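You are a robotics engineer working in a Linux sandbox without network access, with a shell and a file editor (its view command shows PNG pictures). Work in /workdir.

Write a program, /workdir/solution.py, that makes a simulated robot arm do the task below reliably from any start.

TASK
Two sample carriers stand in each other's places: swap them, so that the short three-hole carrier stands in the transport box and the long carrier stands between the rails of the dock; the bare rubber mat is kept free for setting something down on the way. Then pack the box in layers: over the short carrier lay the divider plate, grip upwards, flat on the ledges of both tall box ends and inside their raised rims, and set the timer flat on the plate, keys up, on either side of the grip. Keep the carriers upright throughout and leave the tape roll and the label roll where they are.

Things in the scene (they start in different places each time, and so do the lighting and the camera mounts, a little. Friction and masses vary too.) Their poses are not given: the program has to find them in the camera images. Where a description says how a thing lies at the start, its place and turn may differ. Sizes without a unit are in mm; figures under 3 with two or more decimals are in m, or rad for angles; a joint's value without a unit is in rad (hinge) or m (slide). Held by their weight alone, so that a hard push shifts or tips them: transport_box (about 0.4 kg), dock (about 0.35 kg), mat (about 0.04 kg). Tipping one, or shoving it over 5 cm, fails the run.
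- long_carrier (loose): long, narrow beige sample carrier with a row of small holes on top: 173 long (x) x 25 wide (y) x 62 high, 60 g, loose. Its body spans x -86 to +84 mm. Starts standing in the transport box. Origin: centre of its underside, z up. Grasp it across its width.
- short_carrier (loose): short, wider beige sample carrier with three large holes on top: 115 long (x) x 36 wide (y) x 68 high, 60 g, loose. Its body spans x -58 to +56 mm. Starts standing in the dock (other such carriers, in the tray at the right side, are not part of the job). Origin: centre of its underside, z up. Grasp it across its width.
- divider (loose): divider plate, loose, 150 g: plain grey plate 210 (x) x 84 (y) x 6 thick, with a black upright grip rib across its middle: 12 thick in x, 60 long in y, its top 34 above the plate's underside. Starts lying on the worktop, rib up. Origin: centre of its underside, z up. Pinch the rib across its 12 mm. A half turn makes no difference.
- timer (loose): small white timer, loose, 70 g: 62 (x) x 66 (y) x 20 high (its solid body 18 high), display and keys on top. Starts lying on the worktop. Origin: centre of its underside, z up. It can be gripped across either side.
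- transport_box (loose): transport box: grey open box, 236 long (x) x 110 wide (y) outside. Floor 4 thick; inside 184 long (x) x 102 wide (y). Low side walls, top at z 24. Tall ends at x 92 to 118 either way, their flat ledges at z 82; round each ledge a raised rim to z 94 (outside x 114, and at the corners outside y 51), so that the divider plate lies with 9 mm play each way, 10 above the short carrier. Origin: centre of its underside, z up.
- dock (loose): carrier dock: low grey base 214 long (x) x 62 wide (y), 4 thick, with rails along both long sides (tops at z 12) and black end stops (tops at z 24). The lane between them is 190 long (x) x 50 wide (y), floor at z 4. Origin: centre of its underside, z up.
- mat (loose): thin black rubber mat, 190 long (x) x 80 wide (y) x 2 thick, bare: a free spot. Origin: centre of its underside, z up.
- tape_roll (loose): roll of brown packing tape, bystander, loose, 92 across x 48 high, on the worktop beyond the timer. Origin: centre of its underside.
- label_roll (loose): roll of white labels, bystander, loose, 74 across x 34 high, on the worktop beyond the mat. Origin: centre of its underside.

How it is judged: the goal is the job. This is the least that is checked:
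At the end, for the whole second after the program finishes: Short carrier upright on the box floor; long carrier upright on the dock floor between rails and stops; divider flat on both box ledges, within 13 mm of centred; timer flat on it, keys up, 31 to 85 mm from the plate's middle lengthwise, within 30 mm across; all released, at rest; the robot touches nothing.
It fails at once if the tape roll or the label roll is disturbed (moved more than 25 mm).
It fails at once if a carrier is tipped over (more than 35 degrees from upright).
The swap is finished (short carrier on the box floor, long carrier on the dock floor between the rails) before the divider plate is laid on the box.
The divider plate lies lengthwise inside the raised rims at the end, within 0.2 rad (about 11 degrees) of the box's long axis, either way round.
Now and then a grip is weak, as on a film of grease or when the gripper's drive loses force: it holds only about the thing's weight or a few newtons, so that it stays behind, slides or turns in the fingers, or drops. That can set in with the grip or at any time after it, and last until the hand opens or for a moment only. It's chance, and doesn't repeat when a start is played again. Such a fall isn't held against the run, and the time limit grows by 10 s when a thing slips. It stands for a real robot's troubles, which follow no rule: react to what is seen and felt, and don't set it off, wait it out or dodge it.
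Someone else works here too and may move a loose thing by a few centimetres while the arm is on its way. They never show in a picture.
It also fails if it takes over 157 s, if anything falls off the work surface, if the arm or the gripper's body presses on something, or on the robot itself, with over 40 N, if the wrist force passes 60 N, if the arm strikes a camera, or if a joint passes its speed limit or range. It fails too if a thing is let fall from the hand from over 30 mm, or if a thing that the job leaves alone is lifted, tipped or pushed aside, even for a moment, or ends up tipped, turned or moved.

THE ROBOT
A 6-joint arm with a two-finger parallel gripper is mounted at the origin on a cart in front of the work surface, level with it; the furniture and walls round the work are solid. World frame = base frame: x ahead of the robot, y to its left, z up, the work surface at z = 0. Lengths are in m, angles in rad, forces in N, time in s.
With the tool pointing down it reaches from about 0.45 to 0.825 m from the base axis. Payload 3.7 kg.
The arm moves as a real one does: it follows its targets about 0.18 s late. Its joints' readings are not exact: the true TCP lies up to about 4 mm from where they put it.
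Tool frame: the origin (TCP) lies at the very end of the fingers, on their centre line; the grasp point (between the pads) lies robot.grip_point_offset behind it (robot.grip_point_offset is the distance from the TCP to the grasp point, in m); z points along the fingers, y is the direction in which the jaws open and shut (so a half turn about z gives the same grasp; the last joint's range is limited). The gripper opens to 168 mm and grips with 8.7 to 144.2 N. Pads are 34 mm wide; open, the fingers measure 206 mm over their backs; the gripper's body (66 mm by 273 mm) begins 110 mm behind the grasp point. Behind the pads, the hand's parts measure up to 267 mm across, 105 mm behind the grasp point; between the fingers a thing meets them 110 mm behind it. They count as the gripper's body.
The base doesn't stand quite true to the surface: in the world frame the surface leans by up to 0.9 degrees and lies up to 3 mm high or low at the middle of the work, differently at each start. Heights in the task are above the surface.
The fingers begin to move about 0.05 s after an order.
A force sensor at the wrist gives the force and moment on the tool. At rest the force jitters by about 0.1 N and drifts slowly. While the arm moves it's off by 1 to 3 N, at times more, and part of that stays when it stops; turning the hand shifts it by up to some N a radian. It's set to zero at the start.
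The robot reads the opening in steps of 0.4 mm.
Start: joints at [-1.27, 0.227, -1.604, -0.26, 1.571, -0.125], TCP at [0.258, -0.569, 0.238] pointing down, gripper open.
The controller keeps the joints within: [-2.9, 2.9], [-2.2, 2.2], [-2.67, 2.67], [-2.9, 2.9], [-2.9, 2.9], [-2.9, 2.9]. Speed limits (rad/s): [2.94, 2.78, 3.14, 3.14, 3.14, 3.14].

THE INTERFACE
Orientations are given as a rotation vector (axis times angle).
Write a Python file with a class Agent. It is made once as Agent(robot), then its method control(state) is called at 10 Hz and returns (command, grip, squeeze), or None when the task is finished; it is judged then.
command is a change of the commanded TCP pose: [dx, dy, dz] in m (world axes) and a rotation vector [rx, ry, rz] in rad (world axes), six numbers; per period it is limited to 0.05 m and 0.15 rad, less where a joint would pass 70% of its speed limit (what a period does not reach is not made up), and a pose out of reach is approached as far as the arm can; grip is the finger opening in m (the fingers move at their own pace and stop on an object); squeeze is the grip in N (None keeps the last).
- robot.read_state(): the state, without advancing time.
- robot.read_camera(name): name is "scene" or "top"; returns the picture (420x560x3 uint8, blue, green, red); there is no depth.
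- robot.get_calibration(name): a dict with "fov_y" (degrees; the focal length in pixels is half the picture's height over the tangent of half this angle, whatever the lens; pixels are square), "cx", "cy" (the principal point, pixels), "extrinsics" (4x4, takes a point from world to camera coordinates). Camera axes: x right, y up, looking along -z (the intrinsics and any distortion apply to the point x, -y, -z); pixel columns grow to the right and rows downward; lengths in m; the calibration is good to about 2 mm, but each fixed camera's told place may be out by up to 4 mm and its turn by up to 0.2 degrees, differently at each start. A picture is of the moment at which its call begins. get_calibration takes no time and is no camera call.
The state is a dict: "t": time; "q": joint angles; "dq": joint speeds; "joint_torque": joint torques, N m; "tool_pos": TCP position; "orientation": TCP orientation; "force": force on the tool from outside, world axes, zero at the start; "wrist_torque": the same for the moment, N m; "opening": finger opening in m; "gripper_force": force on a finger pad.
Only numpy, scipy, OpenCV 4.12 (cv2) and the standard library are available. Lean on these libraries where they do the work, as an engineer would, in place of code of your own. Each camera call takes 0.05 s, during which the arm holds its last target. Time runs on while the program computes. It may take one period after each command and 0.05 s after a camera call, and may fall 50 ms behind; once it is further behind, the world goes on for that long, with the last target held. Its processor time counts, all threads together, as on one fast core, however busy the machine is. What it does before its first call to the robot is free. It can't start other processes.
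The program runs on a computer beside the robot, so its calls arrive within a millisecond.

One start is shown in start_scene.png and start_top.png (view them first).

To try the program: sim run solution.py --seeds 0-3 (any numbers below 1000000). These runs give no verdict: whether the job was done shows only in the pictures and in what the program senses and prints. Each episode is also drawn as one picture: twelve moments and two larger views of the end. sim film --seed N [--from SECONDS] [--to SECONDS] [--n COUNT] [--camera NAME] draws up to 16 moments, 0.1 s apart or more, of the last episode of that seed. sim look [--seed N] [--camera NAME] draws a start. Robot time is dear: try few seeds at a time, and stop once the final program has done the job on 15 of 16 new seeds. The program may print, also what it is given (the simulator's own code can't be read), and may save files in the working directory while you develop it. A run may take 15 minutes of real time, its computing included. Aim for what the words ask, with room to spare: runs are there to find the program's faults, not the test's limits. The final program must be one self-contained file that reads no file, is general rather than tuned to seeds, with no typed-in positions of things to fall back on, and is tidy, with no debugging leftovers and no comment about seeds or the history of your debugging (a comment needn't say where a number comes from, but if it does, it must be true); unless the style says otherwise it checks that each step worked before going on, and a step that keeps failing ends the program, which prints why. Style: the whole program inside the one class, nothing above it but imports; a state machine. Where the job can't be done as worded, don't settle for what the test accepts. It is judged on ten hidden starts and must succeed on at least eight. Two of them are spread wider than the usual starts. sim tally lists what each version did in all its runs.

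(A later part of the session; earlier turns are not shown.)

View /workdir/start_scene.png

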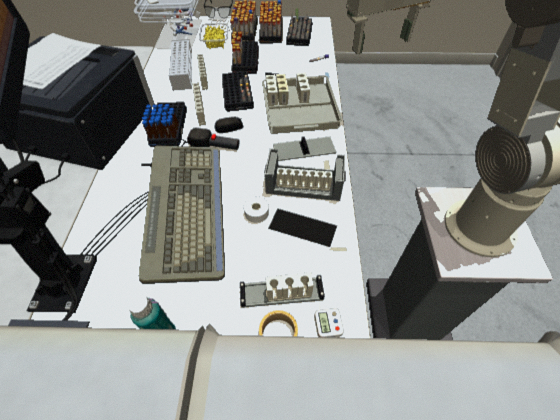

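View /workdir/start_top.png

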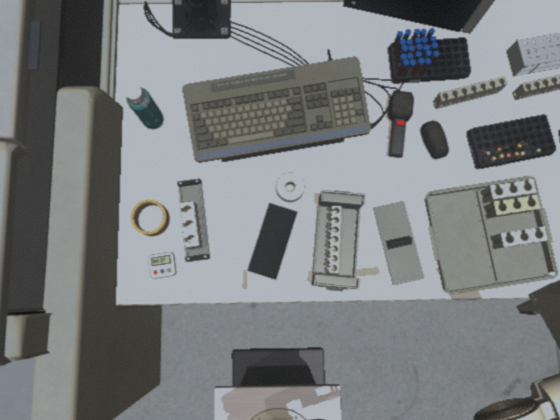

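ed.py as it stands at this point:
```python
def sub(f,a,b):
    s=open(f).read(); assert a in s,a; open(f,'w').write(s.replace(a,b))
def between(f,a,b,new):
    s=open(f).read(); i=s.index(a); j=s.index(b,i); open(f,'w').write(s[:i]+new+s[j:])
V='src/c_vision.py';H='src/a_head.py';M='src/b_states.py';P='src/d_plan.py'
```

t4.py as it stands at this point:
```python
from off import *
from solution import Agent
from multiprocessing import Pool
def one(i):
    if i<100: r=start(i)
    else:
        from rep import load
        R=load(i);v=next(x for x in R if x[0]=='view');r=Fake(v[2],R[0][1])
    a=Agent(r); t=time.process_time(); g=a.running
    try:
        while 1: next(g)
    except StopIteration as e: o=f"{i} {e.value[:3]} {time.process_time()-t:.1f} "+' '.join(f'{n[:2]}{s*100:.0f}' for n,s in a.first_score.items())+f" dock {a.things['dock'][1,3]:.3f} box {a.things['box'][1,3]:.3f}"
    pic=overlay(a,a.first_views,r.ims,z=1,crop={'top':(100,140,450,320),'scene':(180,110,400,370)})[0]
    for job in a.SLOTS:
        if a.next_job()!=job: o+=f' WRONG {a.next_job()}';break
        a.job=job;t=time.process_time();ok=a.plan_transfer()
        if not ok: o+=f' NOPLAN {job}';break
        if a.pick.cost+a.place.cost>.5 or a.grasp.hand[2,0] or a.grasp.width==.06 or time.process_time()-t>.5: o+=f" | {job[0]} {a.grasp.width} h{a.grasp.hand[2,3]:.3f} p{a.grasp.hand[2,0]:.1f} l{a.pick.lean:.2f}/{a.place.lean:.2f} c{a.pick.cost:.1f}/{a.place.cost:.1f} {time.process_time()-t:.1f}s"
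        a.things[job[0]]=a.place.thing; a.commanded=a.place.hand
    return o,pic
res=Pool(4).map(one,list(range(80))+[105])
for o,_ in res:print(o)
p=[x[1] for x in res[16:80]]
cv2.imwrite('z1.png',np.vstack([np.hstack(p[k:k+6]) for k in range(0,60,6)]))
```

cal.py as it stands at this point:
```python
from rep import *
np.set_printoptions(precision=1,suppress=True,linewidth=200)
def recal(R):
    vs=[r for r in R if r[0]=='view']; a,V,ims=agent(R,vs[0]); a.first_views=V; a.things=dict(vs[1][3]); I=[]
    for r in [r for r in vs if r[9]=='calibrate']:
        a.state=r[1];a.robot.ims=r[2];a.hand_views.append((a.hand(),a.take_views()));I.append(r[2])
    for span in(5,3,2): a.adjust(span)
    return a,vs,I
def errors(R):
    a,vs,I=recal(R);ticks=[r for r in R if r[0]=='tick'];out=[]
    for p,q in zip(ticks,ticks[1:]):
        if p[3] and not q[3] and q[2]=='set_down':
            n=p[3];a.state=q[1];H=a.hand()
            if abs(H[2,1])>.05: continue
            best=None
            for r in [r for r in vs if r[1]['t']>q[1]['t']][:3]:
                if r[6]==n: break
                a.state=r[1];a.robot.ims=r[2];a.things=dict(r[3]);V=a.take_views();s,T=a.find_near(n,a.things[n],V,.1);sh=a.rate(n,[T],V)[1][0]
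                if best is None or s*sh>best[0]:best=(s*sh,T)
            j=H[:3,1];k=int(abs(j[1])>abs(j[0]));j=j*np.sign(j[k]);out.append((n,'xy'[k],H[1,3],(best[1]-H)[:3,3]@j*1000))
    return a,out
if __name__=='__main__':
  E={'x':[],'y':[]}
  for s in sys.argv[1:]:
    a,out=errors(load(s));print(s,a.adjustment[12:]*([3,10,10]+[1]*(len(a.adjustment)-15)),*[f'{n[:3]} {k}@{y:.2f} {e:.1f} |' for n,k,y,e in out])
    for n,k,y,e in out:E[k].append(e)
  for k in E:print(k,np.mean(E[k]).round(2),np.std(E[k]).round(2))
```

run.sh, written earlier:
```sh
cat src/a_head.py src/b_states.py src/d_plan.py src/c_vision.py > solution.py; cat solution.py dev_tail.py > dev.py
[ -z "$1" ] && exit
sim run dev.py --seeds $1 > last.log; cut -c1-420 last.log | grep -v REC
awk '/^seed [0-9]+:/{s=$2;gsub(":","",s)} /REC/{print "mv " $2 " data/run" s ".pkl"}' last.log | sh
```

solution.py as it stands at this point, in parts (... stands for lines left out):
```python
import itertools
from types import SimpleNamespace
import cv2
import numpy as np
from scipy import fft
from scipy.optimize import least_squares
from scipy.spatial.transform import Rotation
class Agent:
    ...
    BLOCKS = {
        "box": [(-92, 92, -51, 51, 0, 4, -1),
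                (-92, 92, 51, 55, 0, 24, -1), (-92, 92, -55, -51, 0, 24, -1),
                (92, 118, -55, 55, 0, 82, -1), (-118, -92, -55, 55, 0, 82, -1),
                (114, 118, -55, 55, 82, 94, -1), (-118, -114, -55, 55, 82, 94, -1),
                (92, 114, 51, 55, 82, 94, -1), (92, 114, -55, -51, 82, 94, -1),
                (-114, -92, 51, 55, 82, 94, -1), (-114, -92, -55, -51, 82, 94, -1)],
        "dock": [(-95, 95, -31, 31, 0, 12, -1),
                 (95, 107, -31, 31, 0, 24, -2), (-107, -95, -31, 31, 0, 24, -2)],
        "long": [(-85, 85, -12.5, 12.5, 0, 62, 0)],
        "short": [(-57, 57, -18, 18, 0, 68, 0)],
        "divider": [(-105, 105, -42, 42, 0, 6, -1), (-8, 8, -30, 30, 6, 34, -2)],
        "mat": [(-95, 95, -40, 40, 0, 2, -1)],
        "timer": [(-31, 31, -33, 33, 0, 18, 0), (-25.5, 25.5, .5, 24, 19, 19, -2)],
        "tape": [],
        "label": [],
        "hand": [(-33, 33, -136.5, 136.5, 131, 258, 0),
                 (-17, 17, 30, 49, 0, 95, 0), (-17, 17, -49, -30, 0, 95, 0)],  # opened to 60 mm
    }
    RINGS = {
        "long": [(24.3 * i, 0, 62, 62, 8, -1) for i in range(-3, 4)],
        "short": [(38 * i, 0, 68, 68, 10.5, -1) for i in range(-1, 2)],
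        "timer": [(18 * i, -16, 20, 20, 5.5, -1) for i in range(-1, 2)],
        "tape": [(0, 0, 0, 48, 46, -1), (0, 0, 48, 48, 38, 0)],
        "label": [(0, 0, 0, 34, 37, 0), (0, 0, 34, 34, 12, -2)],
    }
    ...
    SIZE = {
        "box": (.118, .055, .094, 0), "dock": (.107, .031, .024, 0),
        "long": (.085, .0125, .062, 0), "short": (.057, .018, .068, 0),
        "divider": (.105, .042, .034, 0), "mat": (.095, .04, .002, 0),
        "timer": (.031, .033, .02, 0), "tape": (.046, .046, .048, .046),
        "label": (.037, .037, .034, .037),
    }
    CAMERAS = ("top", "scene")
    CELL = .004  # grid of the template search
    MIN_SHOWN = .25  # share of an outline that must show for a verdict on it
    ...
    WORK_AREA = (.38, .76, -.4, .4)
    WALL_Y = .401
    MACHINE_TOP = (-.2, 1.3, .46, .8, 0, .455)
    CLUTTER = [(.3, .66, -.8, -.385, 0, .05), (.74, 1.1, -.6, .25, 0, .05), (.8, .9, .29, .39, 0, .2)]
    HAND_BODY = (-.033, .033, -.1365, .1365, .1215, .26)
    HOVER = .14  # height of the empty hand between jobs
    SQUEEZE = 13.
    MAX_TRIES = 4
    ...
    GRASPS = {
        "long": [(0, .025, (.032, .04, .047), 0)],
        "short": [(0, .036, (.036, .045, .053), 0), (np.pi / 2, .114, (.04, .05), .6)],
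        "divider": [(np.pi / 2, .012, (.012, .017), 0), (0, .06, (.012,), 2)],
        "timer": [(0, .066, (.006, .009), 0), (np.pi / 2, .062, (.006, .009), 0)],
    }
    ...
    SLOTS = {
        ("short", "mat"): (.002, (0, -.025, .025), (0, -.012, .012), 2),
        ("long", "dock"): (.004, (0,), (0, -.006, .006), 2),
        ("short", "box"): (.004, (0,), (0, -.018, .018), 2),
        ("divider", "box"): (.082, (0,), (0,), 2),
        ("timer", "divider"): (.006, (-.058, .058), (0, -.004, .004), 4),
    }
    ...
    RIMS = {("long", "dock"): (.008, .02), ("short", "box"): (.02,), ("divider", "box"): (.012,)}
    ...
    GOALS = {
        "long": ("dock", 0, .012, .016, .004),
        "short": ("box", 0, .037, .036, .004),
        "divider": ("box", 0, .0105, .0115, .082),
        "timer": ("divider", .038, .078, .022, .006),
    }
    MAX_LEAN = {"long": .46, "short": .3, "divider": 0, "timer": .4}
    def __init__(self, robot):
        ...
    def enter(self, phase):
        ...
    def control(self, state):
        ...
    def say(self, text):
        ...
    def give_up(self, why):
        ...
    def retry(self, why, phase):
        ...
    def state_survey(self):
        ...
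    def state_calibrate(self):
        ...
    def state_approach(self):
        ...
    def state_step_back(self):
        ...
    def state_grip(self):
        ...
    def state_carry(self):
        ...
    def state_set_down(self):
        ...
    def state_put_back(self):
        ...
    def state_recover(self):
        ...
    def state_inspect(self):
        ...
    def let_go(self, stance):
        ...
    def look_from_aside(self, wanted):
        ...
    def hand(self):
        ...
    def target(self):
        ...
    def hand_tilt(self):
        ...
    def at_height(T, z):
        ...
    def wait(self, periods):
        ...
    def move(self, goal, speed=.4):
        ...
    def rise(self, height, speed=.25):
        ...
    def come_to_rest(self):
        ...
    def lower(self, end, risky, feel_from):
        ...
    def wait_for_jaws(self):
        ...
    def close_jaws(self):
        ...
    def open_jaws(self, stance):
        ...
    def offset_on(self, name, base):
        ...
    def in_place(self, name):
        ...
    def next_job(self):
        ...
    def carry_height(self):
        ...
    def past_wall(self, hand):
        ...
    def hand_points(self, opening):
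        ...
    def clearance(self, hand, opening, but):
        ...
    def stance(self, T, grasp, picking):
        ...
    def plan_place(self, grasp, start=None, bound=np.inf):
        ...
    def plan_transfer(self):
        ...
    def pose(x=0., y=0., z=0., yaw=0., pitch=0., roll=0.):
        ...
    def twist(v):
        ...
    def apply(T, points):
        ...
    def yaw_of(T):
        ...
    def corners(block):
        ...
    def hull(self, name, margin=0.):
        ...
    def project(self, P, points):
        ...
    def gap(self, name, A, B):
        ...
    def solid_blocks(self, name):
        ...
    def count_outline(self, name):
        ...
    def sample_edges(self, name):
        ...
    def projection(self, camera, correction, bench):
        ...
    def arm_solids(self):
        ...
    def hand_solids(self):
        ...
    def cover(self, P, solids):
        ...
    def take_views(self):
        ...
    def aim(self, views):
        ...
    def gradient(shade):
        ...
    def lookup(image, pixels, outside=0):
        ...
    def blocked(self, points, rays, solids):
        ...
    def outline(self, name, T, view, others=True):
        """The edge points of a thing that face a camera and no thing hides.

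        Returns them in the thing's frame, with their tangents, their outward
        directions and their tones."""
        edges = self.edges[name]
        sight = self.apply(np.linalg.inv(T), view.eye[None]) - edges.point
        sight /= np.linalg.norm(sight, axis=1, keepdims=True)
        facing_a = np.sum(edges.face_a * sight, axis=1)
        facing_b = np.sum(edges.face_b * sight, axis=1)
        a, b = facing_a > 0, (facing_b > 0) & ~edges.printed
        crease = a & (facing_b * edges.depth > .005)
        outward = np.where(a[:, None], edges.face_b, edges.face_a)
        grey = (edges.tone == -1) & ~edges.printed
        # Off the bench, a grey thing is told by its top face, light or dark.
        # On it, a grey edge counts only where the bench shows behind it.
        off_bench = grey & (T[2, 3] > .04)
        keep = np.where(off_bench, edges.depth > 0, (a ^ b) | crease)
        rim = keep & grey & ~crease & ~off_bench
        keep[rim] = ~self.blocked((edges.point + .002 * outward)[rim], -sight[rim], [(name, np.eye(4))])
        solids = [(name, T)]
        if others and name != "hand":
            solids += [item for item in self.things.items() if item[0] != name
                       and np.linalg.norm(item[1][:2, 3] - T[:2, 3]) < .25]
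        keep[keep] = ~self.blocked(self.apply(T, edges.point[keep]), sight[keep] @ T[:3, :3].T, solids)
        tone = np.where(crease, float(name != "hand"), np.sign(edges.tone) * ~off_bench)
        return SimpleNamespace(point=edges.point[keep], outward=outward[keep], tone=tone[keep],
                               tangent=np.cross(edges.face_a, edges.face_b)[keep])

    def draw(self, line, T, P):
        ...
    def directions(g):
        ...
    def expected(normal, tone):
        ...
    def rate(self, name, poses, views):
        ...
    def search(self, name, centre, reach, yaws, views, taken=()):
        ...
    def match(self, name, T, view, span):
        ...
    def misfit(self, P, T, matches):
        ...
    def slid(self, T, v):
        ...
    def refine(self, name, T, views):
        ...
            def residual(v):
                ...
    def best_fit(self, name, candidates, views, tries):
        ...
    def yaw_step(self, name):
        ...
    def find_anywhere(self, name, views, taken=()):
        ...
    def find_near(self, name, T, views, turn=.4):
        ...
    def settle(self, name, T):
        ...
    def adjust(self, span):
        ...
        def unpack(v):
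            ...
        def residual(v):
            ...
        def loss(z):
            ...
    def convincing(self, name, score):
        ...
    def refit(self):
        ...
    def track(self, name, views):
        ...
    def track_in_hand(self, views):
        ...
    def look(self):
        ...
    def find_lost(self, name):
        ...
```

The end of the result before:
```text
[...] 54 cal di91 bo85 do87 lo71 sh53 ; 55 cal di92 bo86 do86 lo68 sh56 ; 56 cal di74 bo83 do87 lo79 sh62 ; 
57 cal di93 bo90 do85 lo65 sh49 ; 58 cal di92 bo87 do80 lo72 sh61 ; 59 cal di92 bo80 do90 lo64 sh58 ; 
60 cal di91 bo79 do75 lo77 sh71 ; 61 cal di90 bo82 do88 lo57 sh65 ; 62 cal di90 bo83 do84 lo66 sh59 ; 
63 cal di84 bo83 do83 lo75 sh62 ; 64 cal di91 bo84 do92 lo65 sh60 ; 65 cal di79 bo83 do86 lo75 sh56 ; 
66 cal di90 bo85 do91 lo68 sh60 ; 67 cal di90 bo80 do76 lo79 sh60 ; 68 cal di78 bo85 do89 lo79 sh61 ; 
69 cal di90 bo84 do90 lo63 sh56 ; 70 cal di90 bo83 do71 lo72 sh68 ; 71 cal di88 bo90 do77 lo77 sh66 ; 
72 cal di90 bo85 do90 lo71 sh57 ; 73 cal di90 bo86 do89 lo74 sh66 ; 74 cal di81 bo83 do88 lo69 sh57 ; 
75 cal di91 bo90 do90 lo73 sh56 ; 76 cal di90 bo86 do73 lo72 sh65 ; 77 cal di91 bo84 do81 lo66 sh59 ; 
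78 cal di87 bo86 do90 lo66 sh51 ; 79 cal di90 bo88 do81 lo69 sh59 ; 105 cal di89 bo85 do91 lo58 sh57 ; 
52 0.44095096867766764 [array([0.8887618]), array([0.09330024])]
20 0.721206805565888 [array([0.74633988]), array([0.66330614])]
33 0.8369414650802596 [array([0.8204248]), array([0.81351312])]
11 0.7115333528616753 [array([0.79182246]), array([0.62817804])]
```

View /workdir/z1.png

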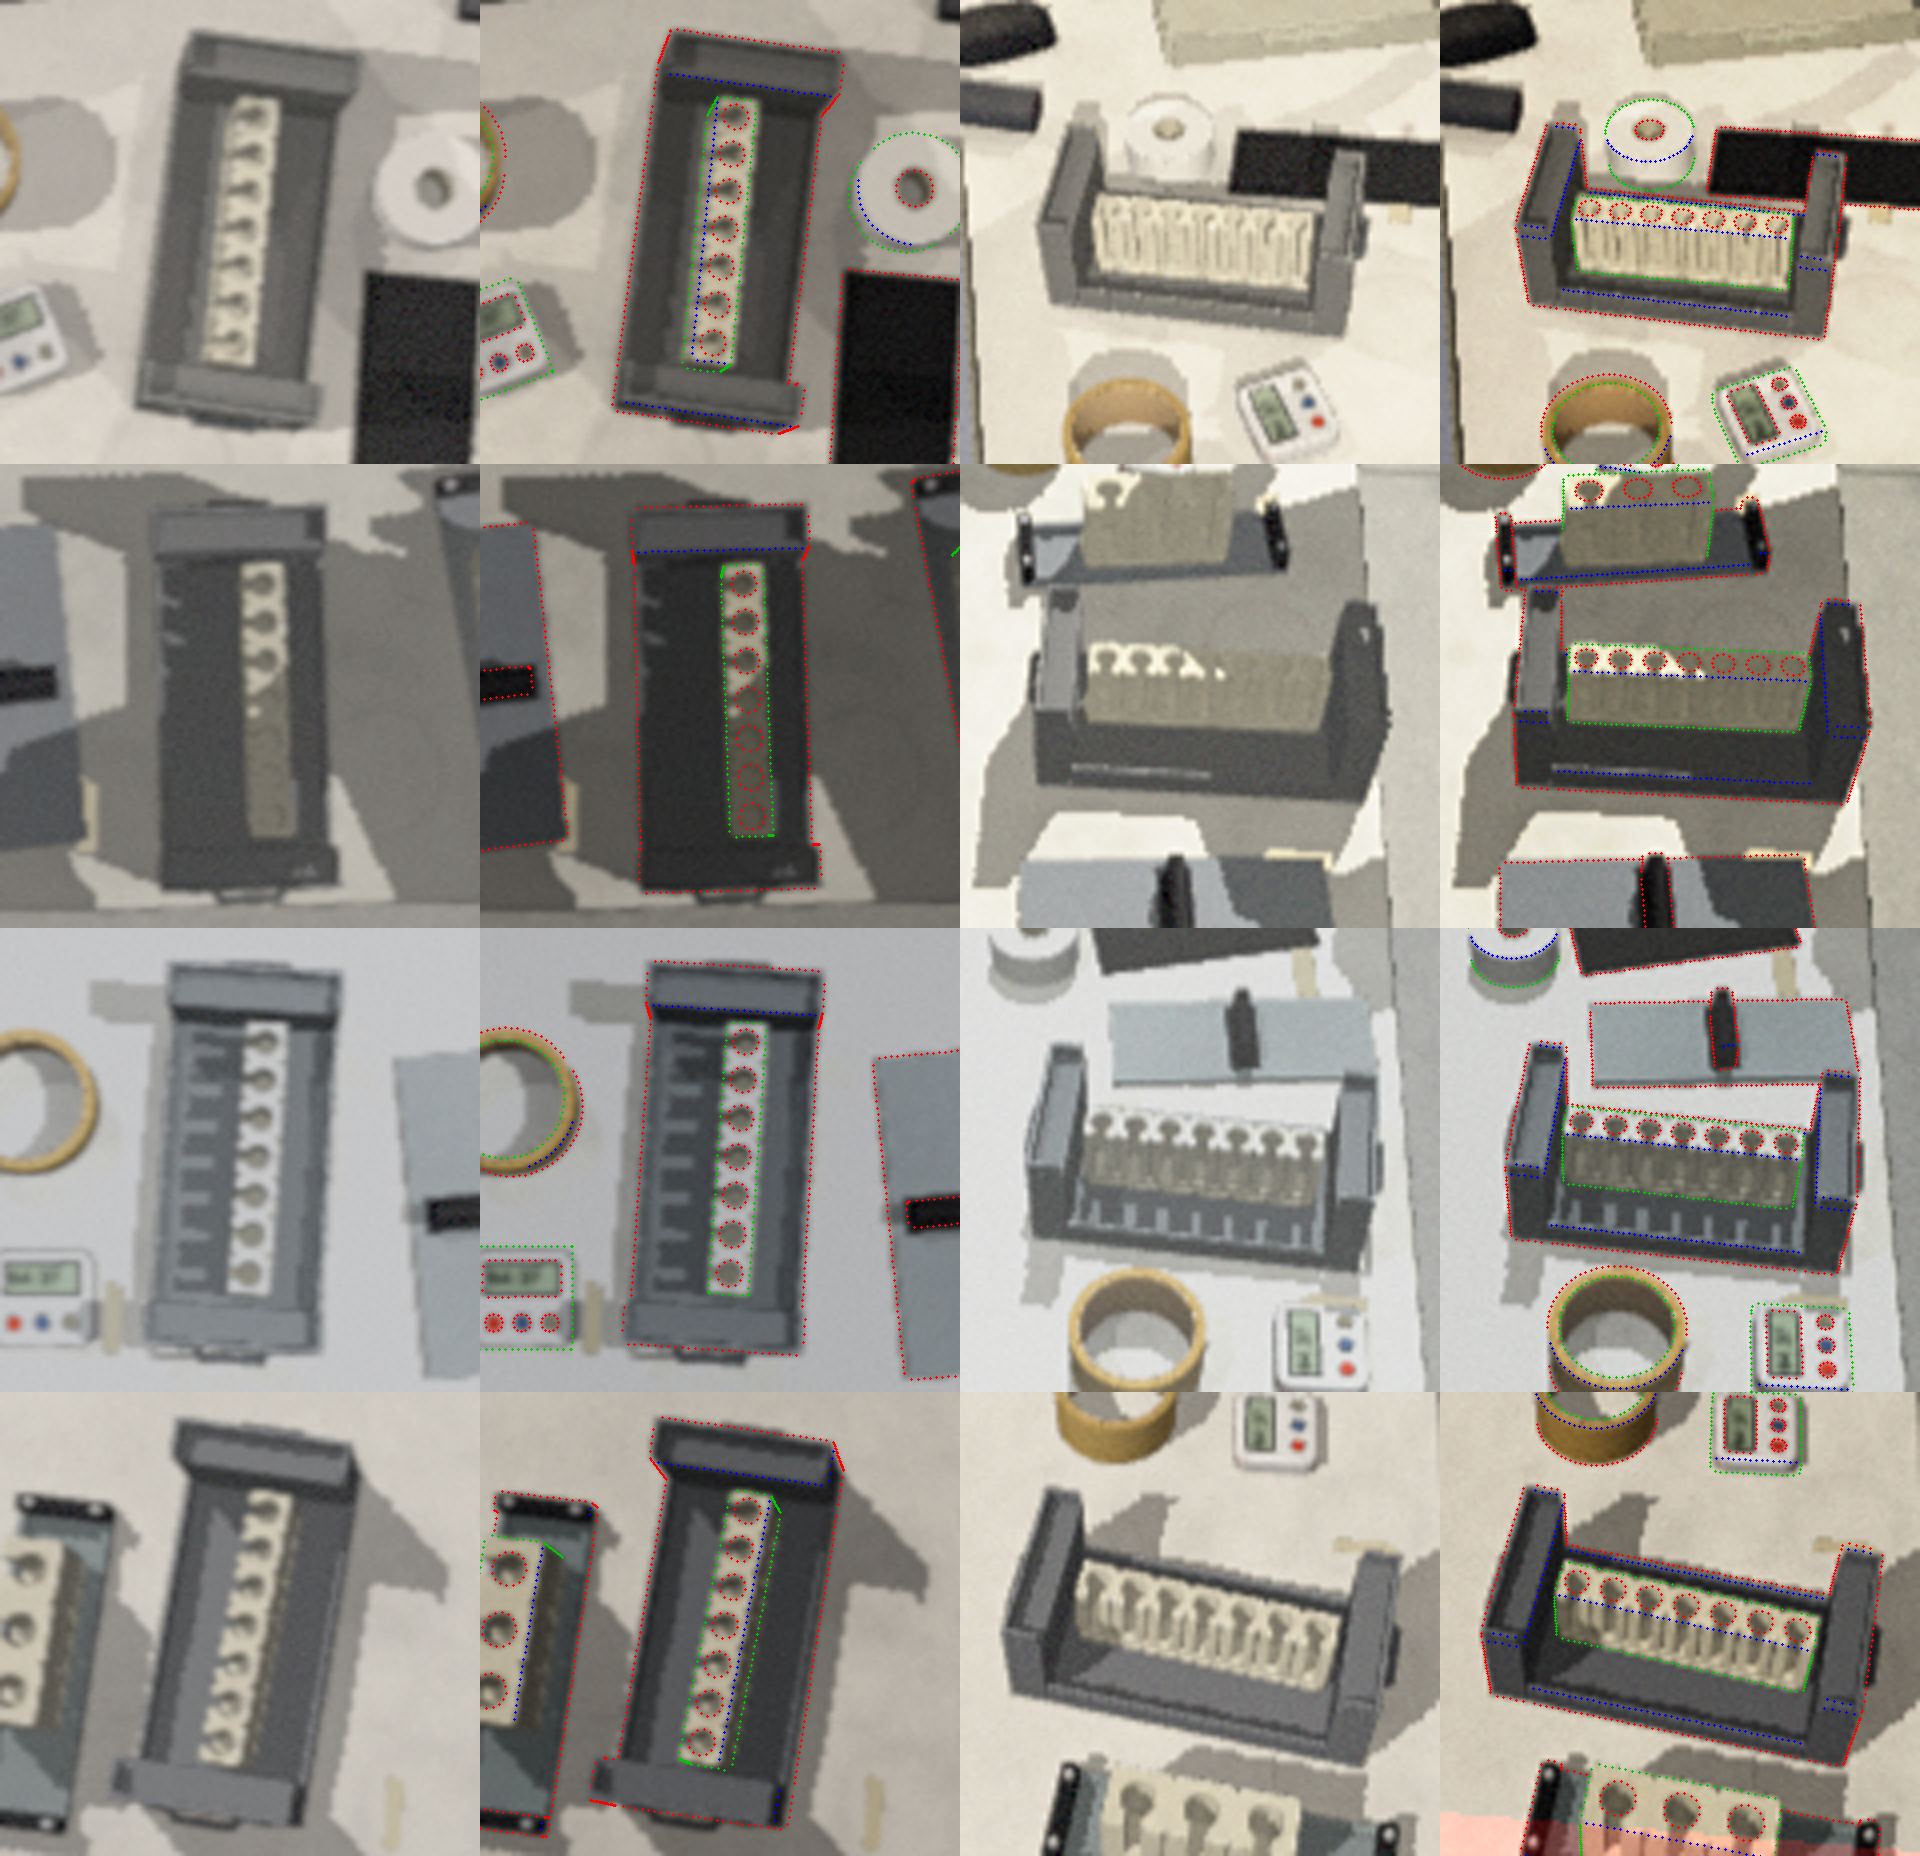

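```bash
cd /workdir; export OMP_NUM_THREADS=1 OPENBLAS_NUM_THREADS=1
python3 - <<'E'
from ed import *
sub(V,'''np.where(crease, float(name != "hand"), np.sign''','''np.where(crease, (edges.tone == 0) & (name != "hand"), np.sign''')
E
sh run.sh; python3 t4.py > t4.log; grep -c cal t4.log; grep -E "NOPLAN|WRONG" t4.log; for k in di bo do ti ta la lo sh; do echo $k $(grep -oE " $k[0-9]+" t4.log | sort | head -3); done; python3 cal.py 100 101 102 103 104 105 106 107
cat dev.py - > inj.py <<'E'
_B=Agent
class Agent(_B):
    n={};cnt=0
    def enter(s,p):
        s.cnt=0
        if p=='grip':
            s.n[s.job]=s.n.get(s.job,0)+1
            if s.job[0]=='long' and s.n[s.job]==2: s.pick.hand=s.pick.hand@s.pose(.022); print('INJ offset')
        _B.enter(s,p)
    def control(s,st):
        s.cnt+=1;k=s.n.get(s.job);j=s.job;drop=False
        if s.held and k==1:
            if j==('short','mat') and s.phase=='carry' and s.cnt<9: drop=True
            if j[0]=='long' and s.phase=='carry' and s.cnt>4: st=dict(st,gripper_force=3.)
            if j[0] in('divider','timer') and s.phase=='set_down' and s.hand()[2,3]<s.place.hand[2,3]+.024 and not hasattr(s,'d'+j[0]): setattr(s,'d'+j[0],st['t'])
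            if st['t']-getattr(s,'d'+j[0],-9)<.5: drop=True
        if drop: st=dict(st,gripper_force=13.)
        c=_B.control(s,st)
        return (c[0],s.grasp.width+.003,c[2]) if drop else c
E
cat dev.py - > inj2.py <<'E'
Agent.WALL_Y=.383; Agent.GRASPS['divider']=Agent.GRASPS['divider'][1:]
E
(sim run inj.py --seeds 3,22; sim run inj2.py --seeds 57) | cut -c1-200 | grep -vE "REC|cal \["; sh run.sh 23,65,79 | grep -v "cal \["
```

```text
81
di di74 di76 di82
bo bo64 bo67 bo70
do do73 do78 do78
ti ti63 ti66 ti67
ta ta63 ta66 ta66
la la45 la46 la51
lo lo55 lo56 lo57
sh sh45 sh48 sh50
100 [-3.3 -1.5  3.4] sho y@0.06 0.5 | lon y@-0.28 -2.6 | sho y@0.20 0.9 | div x@0.20 1.6 | tim y@0.19 1.2 |
101 [-4.3 -5.7 -5.1] sho y@0.26 1.0 | lon y@-0.03 0.8 | sho y@-0.31 -1.6 | div x@-0.31 1.0 | tim y@-0.31 -1.2 |
102 [-3.3  9.7  0.5] sho x@-0.12 1.3 | sho y@-0.30 -1.1 | div x@-0.30 2.8 | tim y@-0.30 0.3 |
103 [-2.8  2.1 -4.7] sho y@0.26 1.9 | lon y@0.13 1.7 | sho y@0.00 1.3 | div x@0.00 0.2 | tim y@-0.00 1.7 |
104 [-2.1  2.   4.1] sho y@-0.00 -0.2 | lon y@0.26 1.7 | sho y@-0.17 -0.2 | div x@-0.17 -0.4 | tim y@-0.16 0.5 |
105 [-0.1  0.5  5.8] sho y@0.16 2.0 | lon y@-0.28 -0.2 | sho y@-0.02 0.6 | div x@-0.02 1.3 | tim y@-0.02 1.4 |
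106 [-3.9  7.4 -2.2] sho y@0.13 0.5 | lon y@-0.18 -0.9 | sho y@-0.31 -1.4 | div x@-0.31 -0.3 | tim y@-0.31 -0.3 |
107 [-2.9 -1.9  1.6] sho y@0.00 -0.4 | lon y@-0.16 -1.9 | sho y@-0.29 -2.5 | div x@-0.29 1.9 | tim y@-0.30 -2.6 |
x 1.04 1.01
y 0.03 1.38
seed 3: ran (127.15 s, 8.55 s of it while the program computed)
  peaks (forces smoothed over 0.04 s; joint_speed as a share of its limit): {'wrist_N': 13.96, 'joint_speed': 0.56}
  printed:
      7.8 grip ('short', 'mat') w 0.036 h 0.036 pitch 0.00 open 0.068 lean 0.00/0.00 cost 0.00/0.05
        13.9 WEAK 0.0
      14.1 recover
     14.3 s: the short slipped out of the hand
      14.3 step_back
        16.0 track short ok True old 0.52 new 0.60 ref 0.60 shown 1.41 moved 5.4 [-1.2  3.8]
      18.3 grip ('short', 'mat') w 0.036 h 0.036 pitch 0.00 open 0.068 lean 0.00/0.00 cost 0.00/0.05
        29.5 lower touched True dz -0.3
     30.8 s: set the short down on the mat
      33.5 grip ('long', 'dock') w 0.025 h 0.032 pitch 0.00 open 0.057 lean 0.00/0.00 cost 0.00/0.01
     38.6 s: weak grip on the long, gripping again
        40.6 WEAK 3.0
        43.0 lower touched False dz -3.5
     44.3 s: the grip on the long went weak
    INJ offset
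      44.7 grip ('long', 'dock') w 0.025 h 0.032 pitch 0.00 open 0.057 lean 0.00/0.00 cost 0.00/0.01
     50.3 s: weak grip on the long, gripping again
        57.4 lower touched True dz 18.6
     58.1 s: the long touched down 19 mm early
      58.1 step_back
        IN HAND [-0.024  0.     0.004] 0.0
        67.7 lower touched True dz 5.7
     69.0 s: set the long down on the dock
      70.9 grip ('short', 'box') w 0.036 h 0.036 pitch 0.00 open 0.068 lean 0.00/0.00 cost 0.00/0.04
        84.1 lower touched True dz -0.5
     85.4 s: set the short down on the box
      87.8 grip ('divider', 'box') w 0.012 h 0.012 pitch 0.00 open 0.044 lean 0.00/0.00 cost 0.00/0.03
        98.2 WEAK 0.0
        98.7 lower touched True dz 15.1
     99.1 s: the divider touched down 15 mm early
      99.1 step_back
        IN HAND [ 0.003 -0.    -0.016] 0.07
        107.7 lower touched True dz 1.3
    108.6 s: set the divider down on the box
      110.3 grip ('timer', 'divider') w 0.066 h 0.006 pitch 0.00 open 0.098 lean 0.00/0.00 cost 0.00/0.16
        121.2 WEAK 0.0
        121.7 lower touched True dz 5.2
    122.7 s: set the timer down on the divider
    125.5 s: finished
      end {'long': [2.2, 0.5, 4.0], 'short': [0.0, 0.0, 4.0], 'divider': [0.0, 0.0, 82.0], 'timer': [58.0, 0.0, 6.0]}
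seed 22: ran (130.15 s, 7.35 s of it while the program computed)
  peaks (forces smoothed over 0.04 s; joint_speed as a share of its limit): {'wrist_N': 28.4, 'joint_speed': 0.48}
  printed:
      8.0 grip ('short', 'mat') w 0.036 h 0.036 pitch 0.00 open 0.068 lean 0.00/0.00 cost 0.00/0.04
     13.2 s: weak grip on the short, gripping again
        15.6 WEAK 0.0
      15.8 recover
     16.0 s: the short slipped out of the hand
      16.0 step_back
      19.8 grip ('short', 'mat') w 0.036 h 0.036 pitch 0.00 open 0.068 lean 0.00/0.00 cost 0.00/0.04
        30.4 lower touched True dz 1.3
     31.7 s: set the short down on the mat
      33.6 grip ('long', 'dock') w 0.025 h 0.032 pitch 0.00 open 0.057 lean 0.00/0.00 cost 0.00/0.01
        39.2 WEAK 3.0
        41.6 lower touched False dz -3.4
     42.9 s: the grip on the long went weak
    INJ offset
      43.3 grip ('long', 'dock') w 0.025 h 0.032 pitch 0.00 open 0.057 lean 0.00/0.00 cost 0.00/0.01
        54.1 lower touched True dz 18.6
     54.8 s: the long touched down 19 mm early
      54.8 step_back
        IN HAND [-0.024  0.    -0.   ] 0.0
        64.7 lower touched True dz 1.0
        66.0 track dock ok False old 0.57 new 0.57 ref 0.79 shown 0.75 moved 0.0 [0. 0.]
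     66.0 s: set the long down on the dock
        67.5 track short ok True old 0.57 new 0.64 ref 0.58 shown 1.04 moved 6.4 [-1.4  1.4]
      67.5 grip ('short', 'box') w 0.036 h 0.036 pitch 0.00 open 0.068 lean 0.00/0.00 cost 0.00/0.02
        80.5 lower touched True dz -1.9
     81.8 s: set the short down on the box
        83.9 track short ok True old 0.53 new 0.59 ref 0.58 shown 1.77 moved 5.6 [1.  0.4]
      83.9 grip ('divider', 'box') w 0.012 h 0.012 pitch 0.00 open 0.044 lean 0.00/0.00 cost 0.00/0.16
        90.1 WEAK 0.0
      90.2 recover
     91.1 s: the divider slipped out of the hand
      91.1 step_back
      94.9 grip ('divider', 'box') w 0.012 h 0.012 pitch 0.00 open 0.044 lean 0.00/0.00 cost 0.00/0.16
        111.5 lower touched True dz 0.6
    112.5 s: set the divider down on the box
      114.3 grip ('timer', 'divider') w 0.066 h 0.006 pitch 0.00 open 0.098 lean 0.00/0.00 cost 0.00/0.10
        124.5 WEAK 0.0
        125.0 lower touched True dz 5.2
    126.0 s: set the timer down on the divider
    128.5 s: finished
      end {'long': [0.0, 0.0, 4.0], 'short': [1.0, 5.0, 4.0], 'divider': [0.1, 3.1, 82.0], 'timer': [58.0, 0.0, 6.0]}
seed 3 drawn, picture: /workdir/pics/film_127_3.png
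seed 22 drawn, picture: /workdir/pics/film_127_22.png
2 run
seed 57: ran (90.36 s, 4.96 s of it while the program computed)
  peaks (forces smoothed over 0.04 s; joint_speed as a share of its limit): {'wrist_N': 23.04, 'joint_speed': 0.49}
  printed:
      8.0 grip ('short', 'mat') w 0.114 h 0.040 pitch 0.00 open 0.146 lean 0.00/0.00 cost 0.00/0.04
        19.8 lower touched True dz -0.5
     21.0 s: set the short down on the mat
        24.0 track tape ok True old 0.74 new 0.77 ref 0.73 shown 1.29 moved 5.6 [-5.4  1.3]
      24.0 grip ('long', 'dock') w 0.025 h 0.049 pitch 0.18 open 0.057 lean 0.00/0.45 cost 0.00/7.36
        38.0 lower touched True dz 0.4
        40.5 track long ok False old 0.12 new 0.12 ref 0.65 shown 0.65 moved 0.0 [0. 0.]
     40.5 s: set the long down on the dock
        43.1 track long ok True old 0.07 new 0.74 ref 0.65 shown 1.08 moved 9.9 [-0.4  9.1]
      43.1 grip ('short', 'box') w 0.036 h 0.036 pitch 0.00 open 0.068 lean 0.00/0.00 cost 0.00/0.03
        55.6 lower touched True dz 0.2
     56.9 s: set the short down on the box
      59.1 grip ('divider', 'box') w 0.06 h 0.012 pitch 0.00 open 0.092 lean 0.00/0.00 cost 0.00/0.02
        71.7 lower touched True dz 0.4
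     72.7 s: set the divider down on the box
      74.5 grip ('timer', 'divider') w 0.062 h 0.006 pitch 0.00 open 0.094 lean 0.00/0.00 cost 0.00/0.00
        85.7 lower touched True dz 0.3
     86.7 s: set the timer down on the divider
     88.7 s: finished
      end {'long': [0.2, 3.9, 4.0], 'short': [0.0, 0.0, 4.0], 'divider': [0.6, 0.8, 82.0], 'timer': [58.6, 0.4, 6.0]}
seed 57 drawn, picture: /workdir/pics/film_128_57.png
1 run
seed 23: ran (57.31 s, 8.01 s of it while the program computed)
  peaks (forces smoothed over 0.04 s; joint_speed as a share of its limit): {'wrist_N': 13.87, 'joint_speed': 0.32}; upsets: ['divider was moved 27 mm at 2.8 s']
  printed:
        7.5 track divider ok True old 0.16 new 0.83 ref 0.84 shown 1.40 moved 28.6 [21.3 17.3]
      7.5 step_back
      11.6 grip ('short', 'mat') w 0.036 h 0.036 pitch 0.00 open 0.068 lean 0.00/0.00 cost 0.00/0.19
     16.9 s: weak grip on the short, gripping again
        24.6 lower touched True dz 2.4
     25.8 s: set the short down on the mat
      28.9 grip ('long', 'dock') w 0.025 h 0.047 pitch 0.00 open 0.099 lean 0.33/0.00 cost 5.28/0.01
        44.0 lower touched True dz 4.3
     45.2 s: set the long down on the dock
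        47.8 track long ok False old -0.01 new -0.01 ref 0.72 shown 1.60 moved 0.0 [0. 0.]
      47.8 step_back
        49.7 track long ok False old -0.03 new -0.03 ref 0.72 shown 1.60 moved 0.0 [0. 0.]
     49.7 s: cannot see the long
      49.7 step_back
        51.1 track long ok False old -0.02 new -0.02 ref 0.72 shown 1.60 moved 0.0 [0. 0.]
     51.1 s: cannot see the long
      51.1 step_back
        52.3 track long ok False old -0.03 new -0.03 ref 0.72 shown 1.60 moved 0.0 [0. 0.]
     52.3 s: cannot see the long
      52.3 step_back
        53.5 track long ok False old -0.02 new -0.02 ref 0.72 shown 1.60 moved 0.0 [0. 0.]
     53.5 s: cannot see the long
      53.5 step_back
        54.9 track long ok False old -0.03 new -0.03 ref 0.72 shown 1.60 moved 0.0 [0. 0.]
     54.9 s: giving up: cannot see the long
      end {'long': [0.0, 0.0, 4.0], 'short': [39.7, 656.0, 2.0], 'divider': [10.1, 518.7, 0.0], 'timer': [56.6, 136.5, 0.0]}
seed 65: ran (95.92 s, 5.62 s of it while the program computed)
  peaks (forces smoothed over 0.04 s; joint_speed as a share of its limit): {'wrist_N': 21.67, 'joint_speed': 0.38}; upsets: ['divider was moved 23 mm at 3.6 s']
  printed:
        8.6 track divider ok True old 0.28 new 0.81 ref 0.84 shown 1.91 moved 23.6 [14.9 17.3]
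      8.6 grip ('short', 'mat') w 0.036 h 0.036 pitch 0.00 open 0.068 lean 0.00/0.00 cost 0.00/0.04
        19.9 lower touched True dz -0.6
     21.2 s: set the short down on the mat
        23.1 track tape ok True old 0.65 new 0.68 ref 0.68 shown 0.95 moved 7.9 [-6.2 -4.9]
      23.1 grip ('long', 'dock') w 0.025 h 0.047 pitch 0.00 open 0.085 lean 0.23/0.00 cost 3.60/0.00
        31.7 WEAK 11.0
        35.1 track tape ok True old 0.58 new 0.66 ref 0.68 shown 1.97 moved 6.0 [4.4 4.1]
        41.1 lower touched True dz -2.4
     42.3 s: set the long down on the dock
      44.5 grip ('short', 'box') w 0.114 h 0.040 pitch 0.00 open 0.146 lean 0.00/0.00 cost 0.00/0.12
        52.1 track tape ok True old 0.63 new 0.68 ref 0.68 shown 0.95 moved 6.2 [-4.4 -4.3]
        57.1 lower touched False dz -3.4
     58.3 s: set the short down on the box
        60.7 track tape ok True old 0.59 new 0.62 ref 0.68 shown 1.97 moved 5.1 [4.  3.2]
      60.7 grip ('divider', 'box') w 0.012 h 0.012 pitch 0.00 open 0.044 lean 0.00/0.00 cost 0.00/0.06
        69.3 track tape ok True old 0.62 new 0.69 ref 0.68 shown 0.95 moved 4.8 [-3.6 -3.2]
        73.8 lower touched True dz -0.9
     74.8 s: set the divider down on the box
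        76.8 track tape ok True old 0.65 new 0.70 ref 0.68 shown 1.32 moved 5.7 [4. 4.]
      76.8 grip ('timer', 'divider') w 0.066 h 0.006 pitch 0.00 open 0.088 lean 0.00/0.27 cost 0.10/0.63
        88.3 lower touched True dz -1.1
     90.4 s: set the timer down on the divider
     94.3 s: finished
      end {'long': [1.1, 1.3, 4.0], 'short': [0.0, 0.0, 4.0], 'divider': [0.0, 0.0, 82.0], 'timer': [58.0, 0.0, 6.0]}
seed 79: ran (94.47 s, 6.27 s of it while the program computed)
  peaks (forces smoothed over 0.04 s; joint_speed as a share of its limit): {'wrist_N': 29.53, 'joint_speed': 0.5}; upsets: ['divider was moved 28 mm at 4.8 s']
  printed:
        8.5 track divider ok True old 0.04 new 0.89 ref 0.88 shown 0.86 moved 28.4 [ 12.5 -25.4]
      8.5 grip ('short', 'mat') w 0.114 h 0.040 pitch 0.00 open 0.146 lean 0.00/0.00 cost 0.00/0.03
        19.8 lower touched True dz 0.2
     21.0 s: set the short down on the mat
      23.3 grip ('long', 'dock') w 0.025 h 0.040 pitch 0.00 open 0.057 lean 0.00/0.33 cost 0.00/5.44
      31.8 step_back
        41.5 lower touched True dz -0.3
     43.9 s: set the long down on the dock
        46.0 track long ok True old 0.49 new 0.62 ref 0.68 shown 0.98 moved 5.0 [-0.6  3.4]
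      46.0 grip ('short', 'box') w 0.036 h 0.036 pitch 0.00 open 0.068 lean 0.00/0.00 cost 0.00/0.04
        58.4 lower touched True dz 0.2
     59.7 s: set the short down on the box
      62.1 grip ('divider', 'box') w 0.012 h 0.012 pitch 0.00 open 0.044 lean 0.00/0.00 cost 0.00/0.10
        75.0 lower touched True dz 0.1
     76.0 s: set the divider down on the box
      77.5 grip ('timer', 'divider') w 0.066 h 0.006 pitch 0.00 open 0.098 lean 0.00/0.00 cost 0.00/0.14
        89.8 lower touched True dz 0.2
     90.8 s: set the timer down on the divider
     92.7 s: finished
      end {'long': [0.7, 4.1, 4.0], 'short': [0.0, 0.0, 4.0], 'divider': [0.0, 0.0, 82.0], 'timer': [58.0, 0.0, 6.0]}
seed 23 drawn, picture: /workdir/pics/film_131_23.png
seed 65 drawn, picture: /workdir/pics/film_131_65.png
seed 79 drawn, picture: /workdir/pics/film_131_79.png
3 run
```

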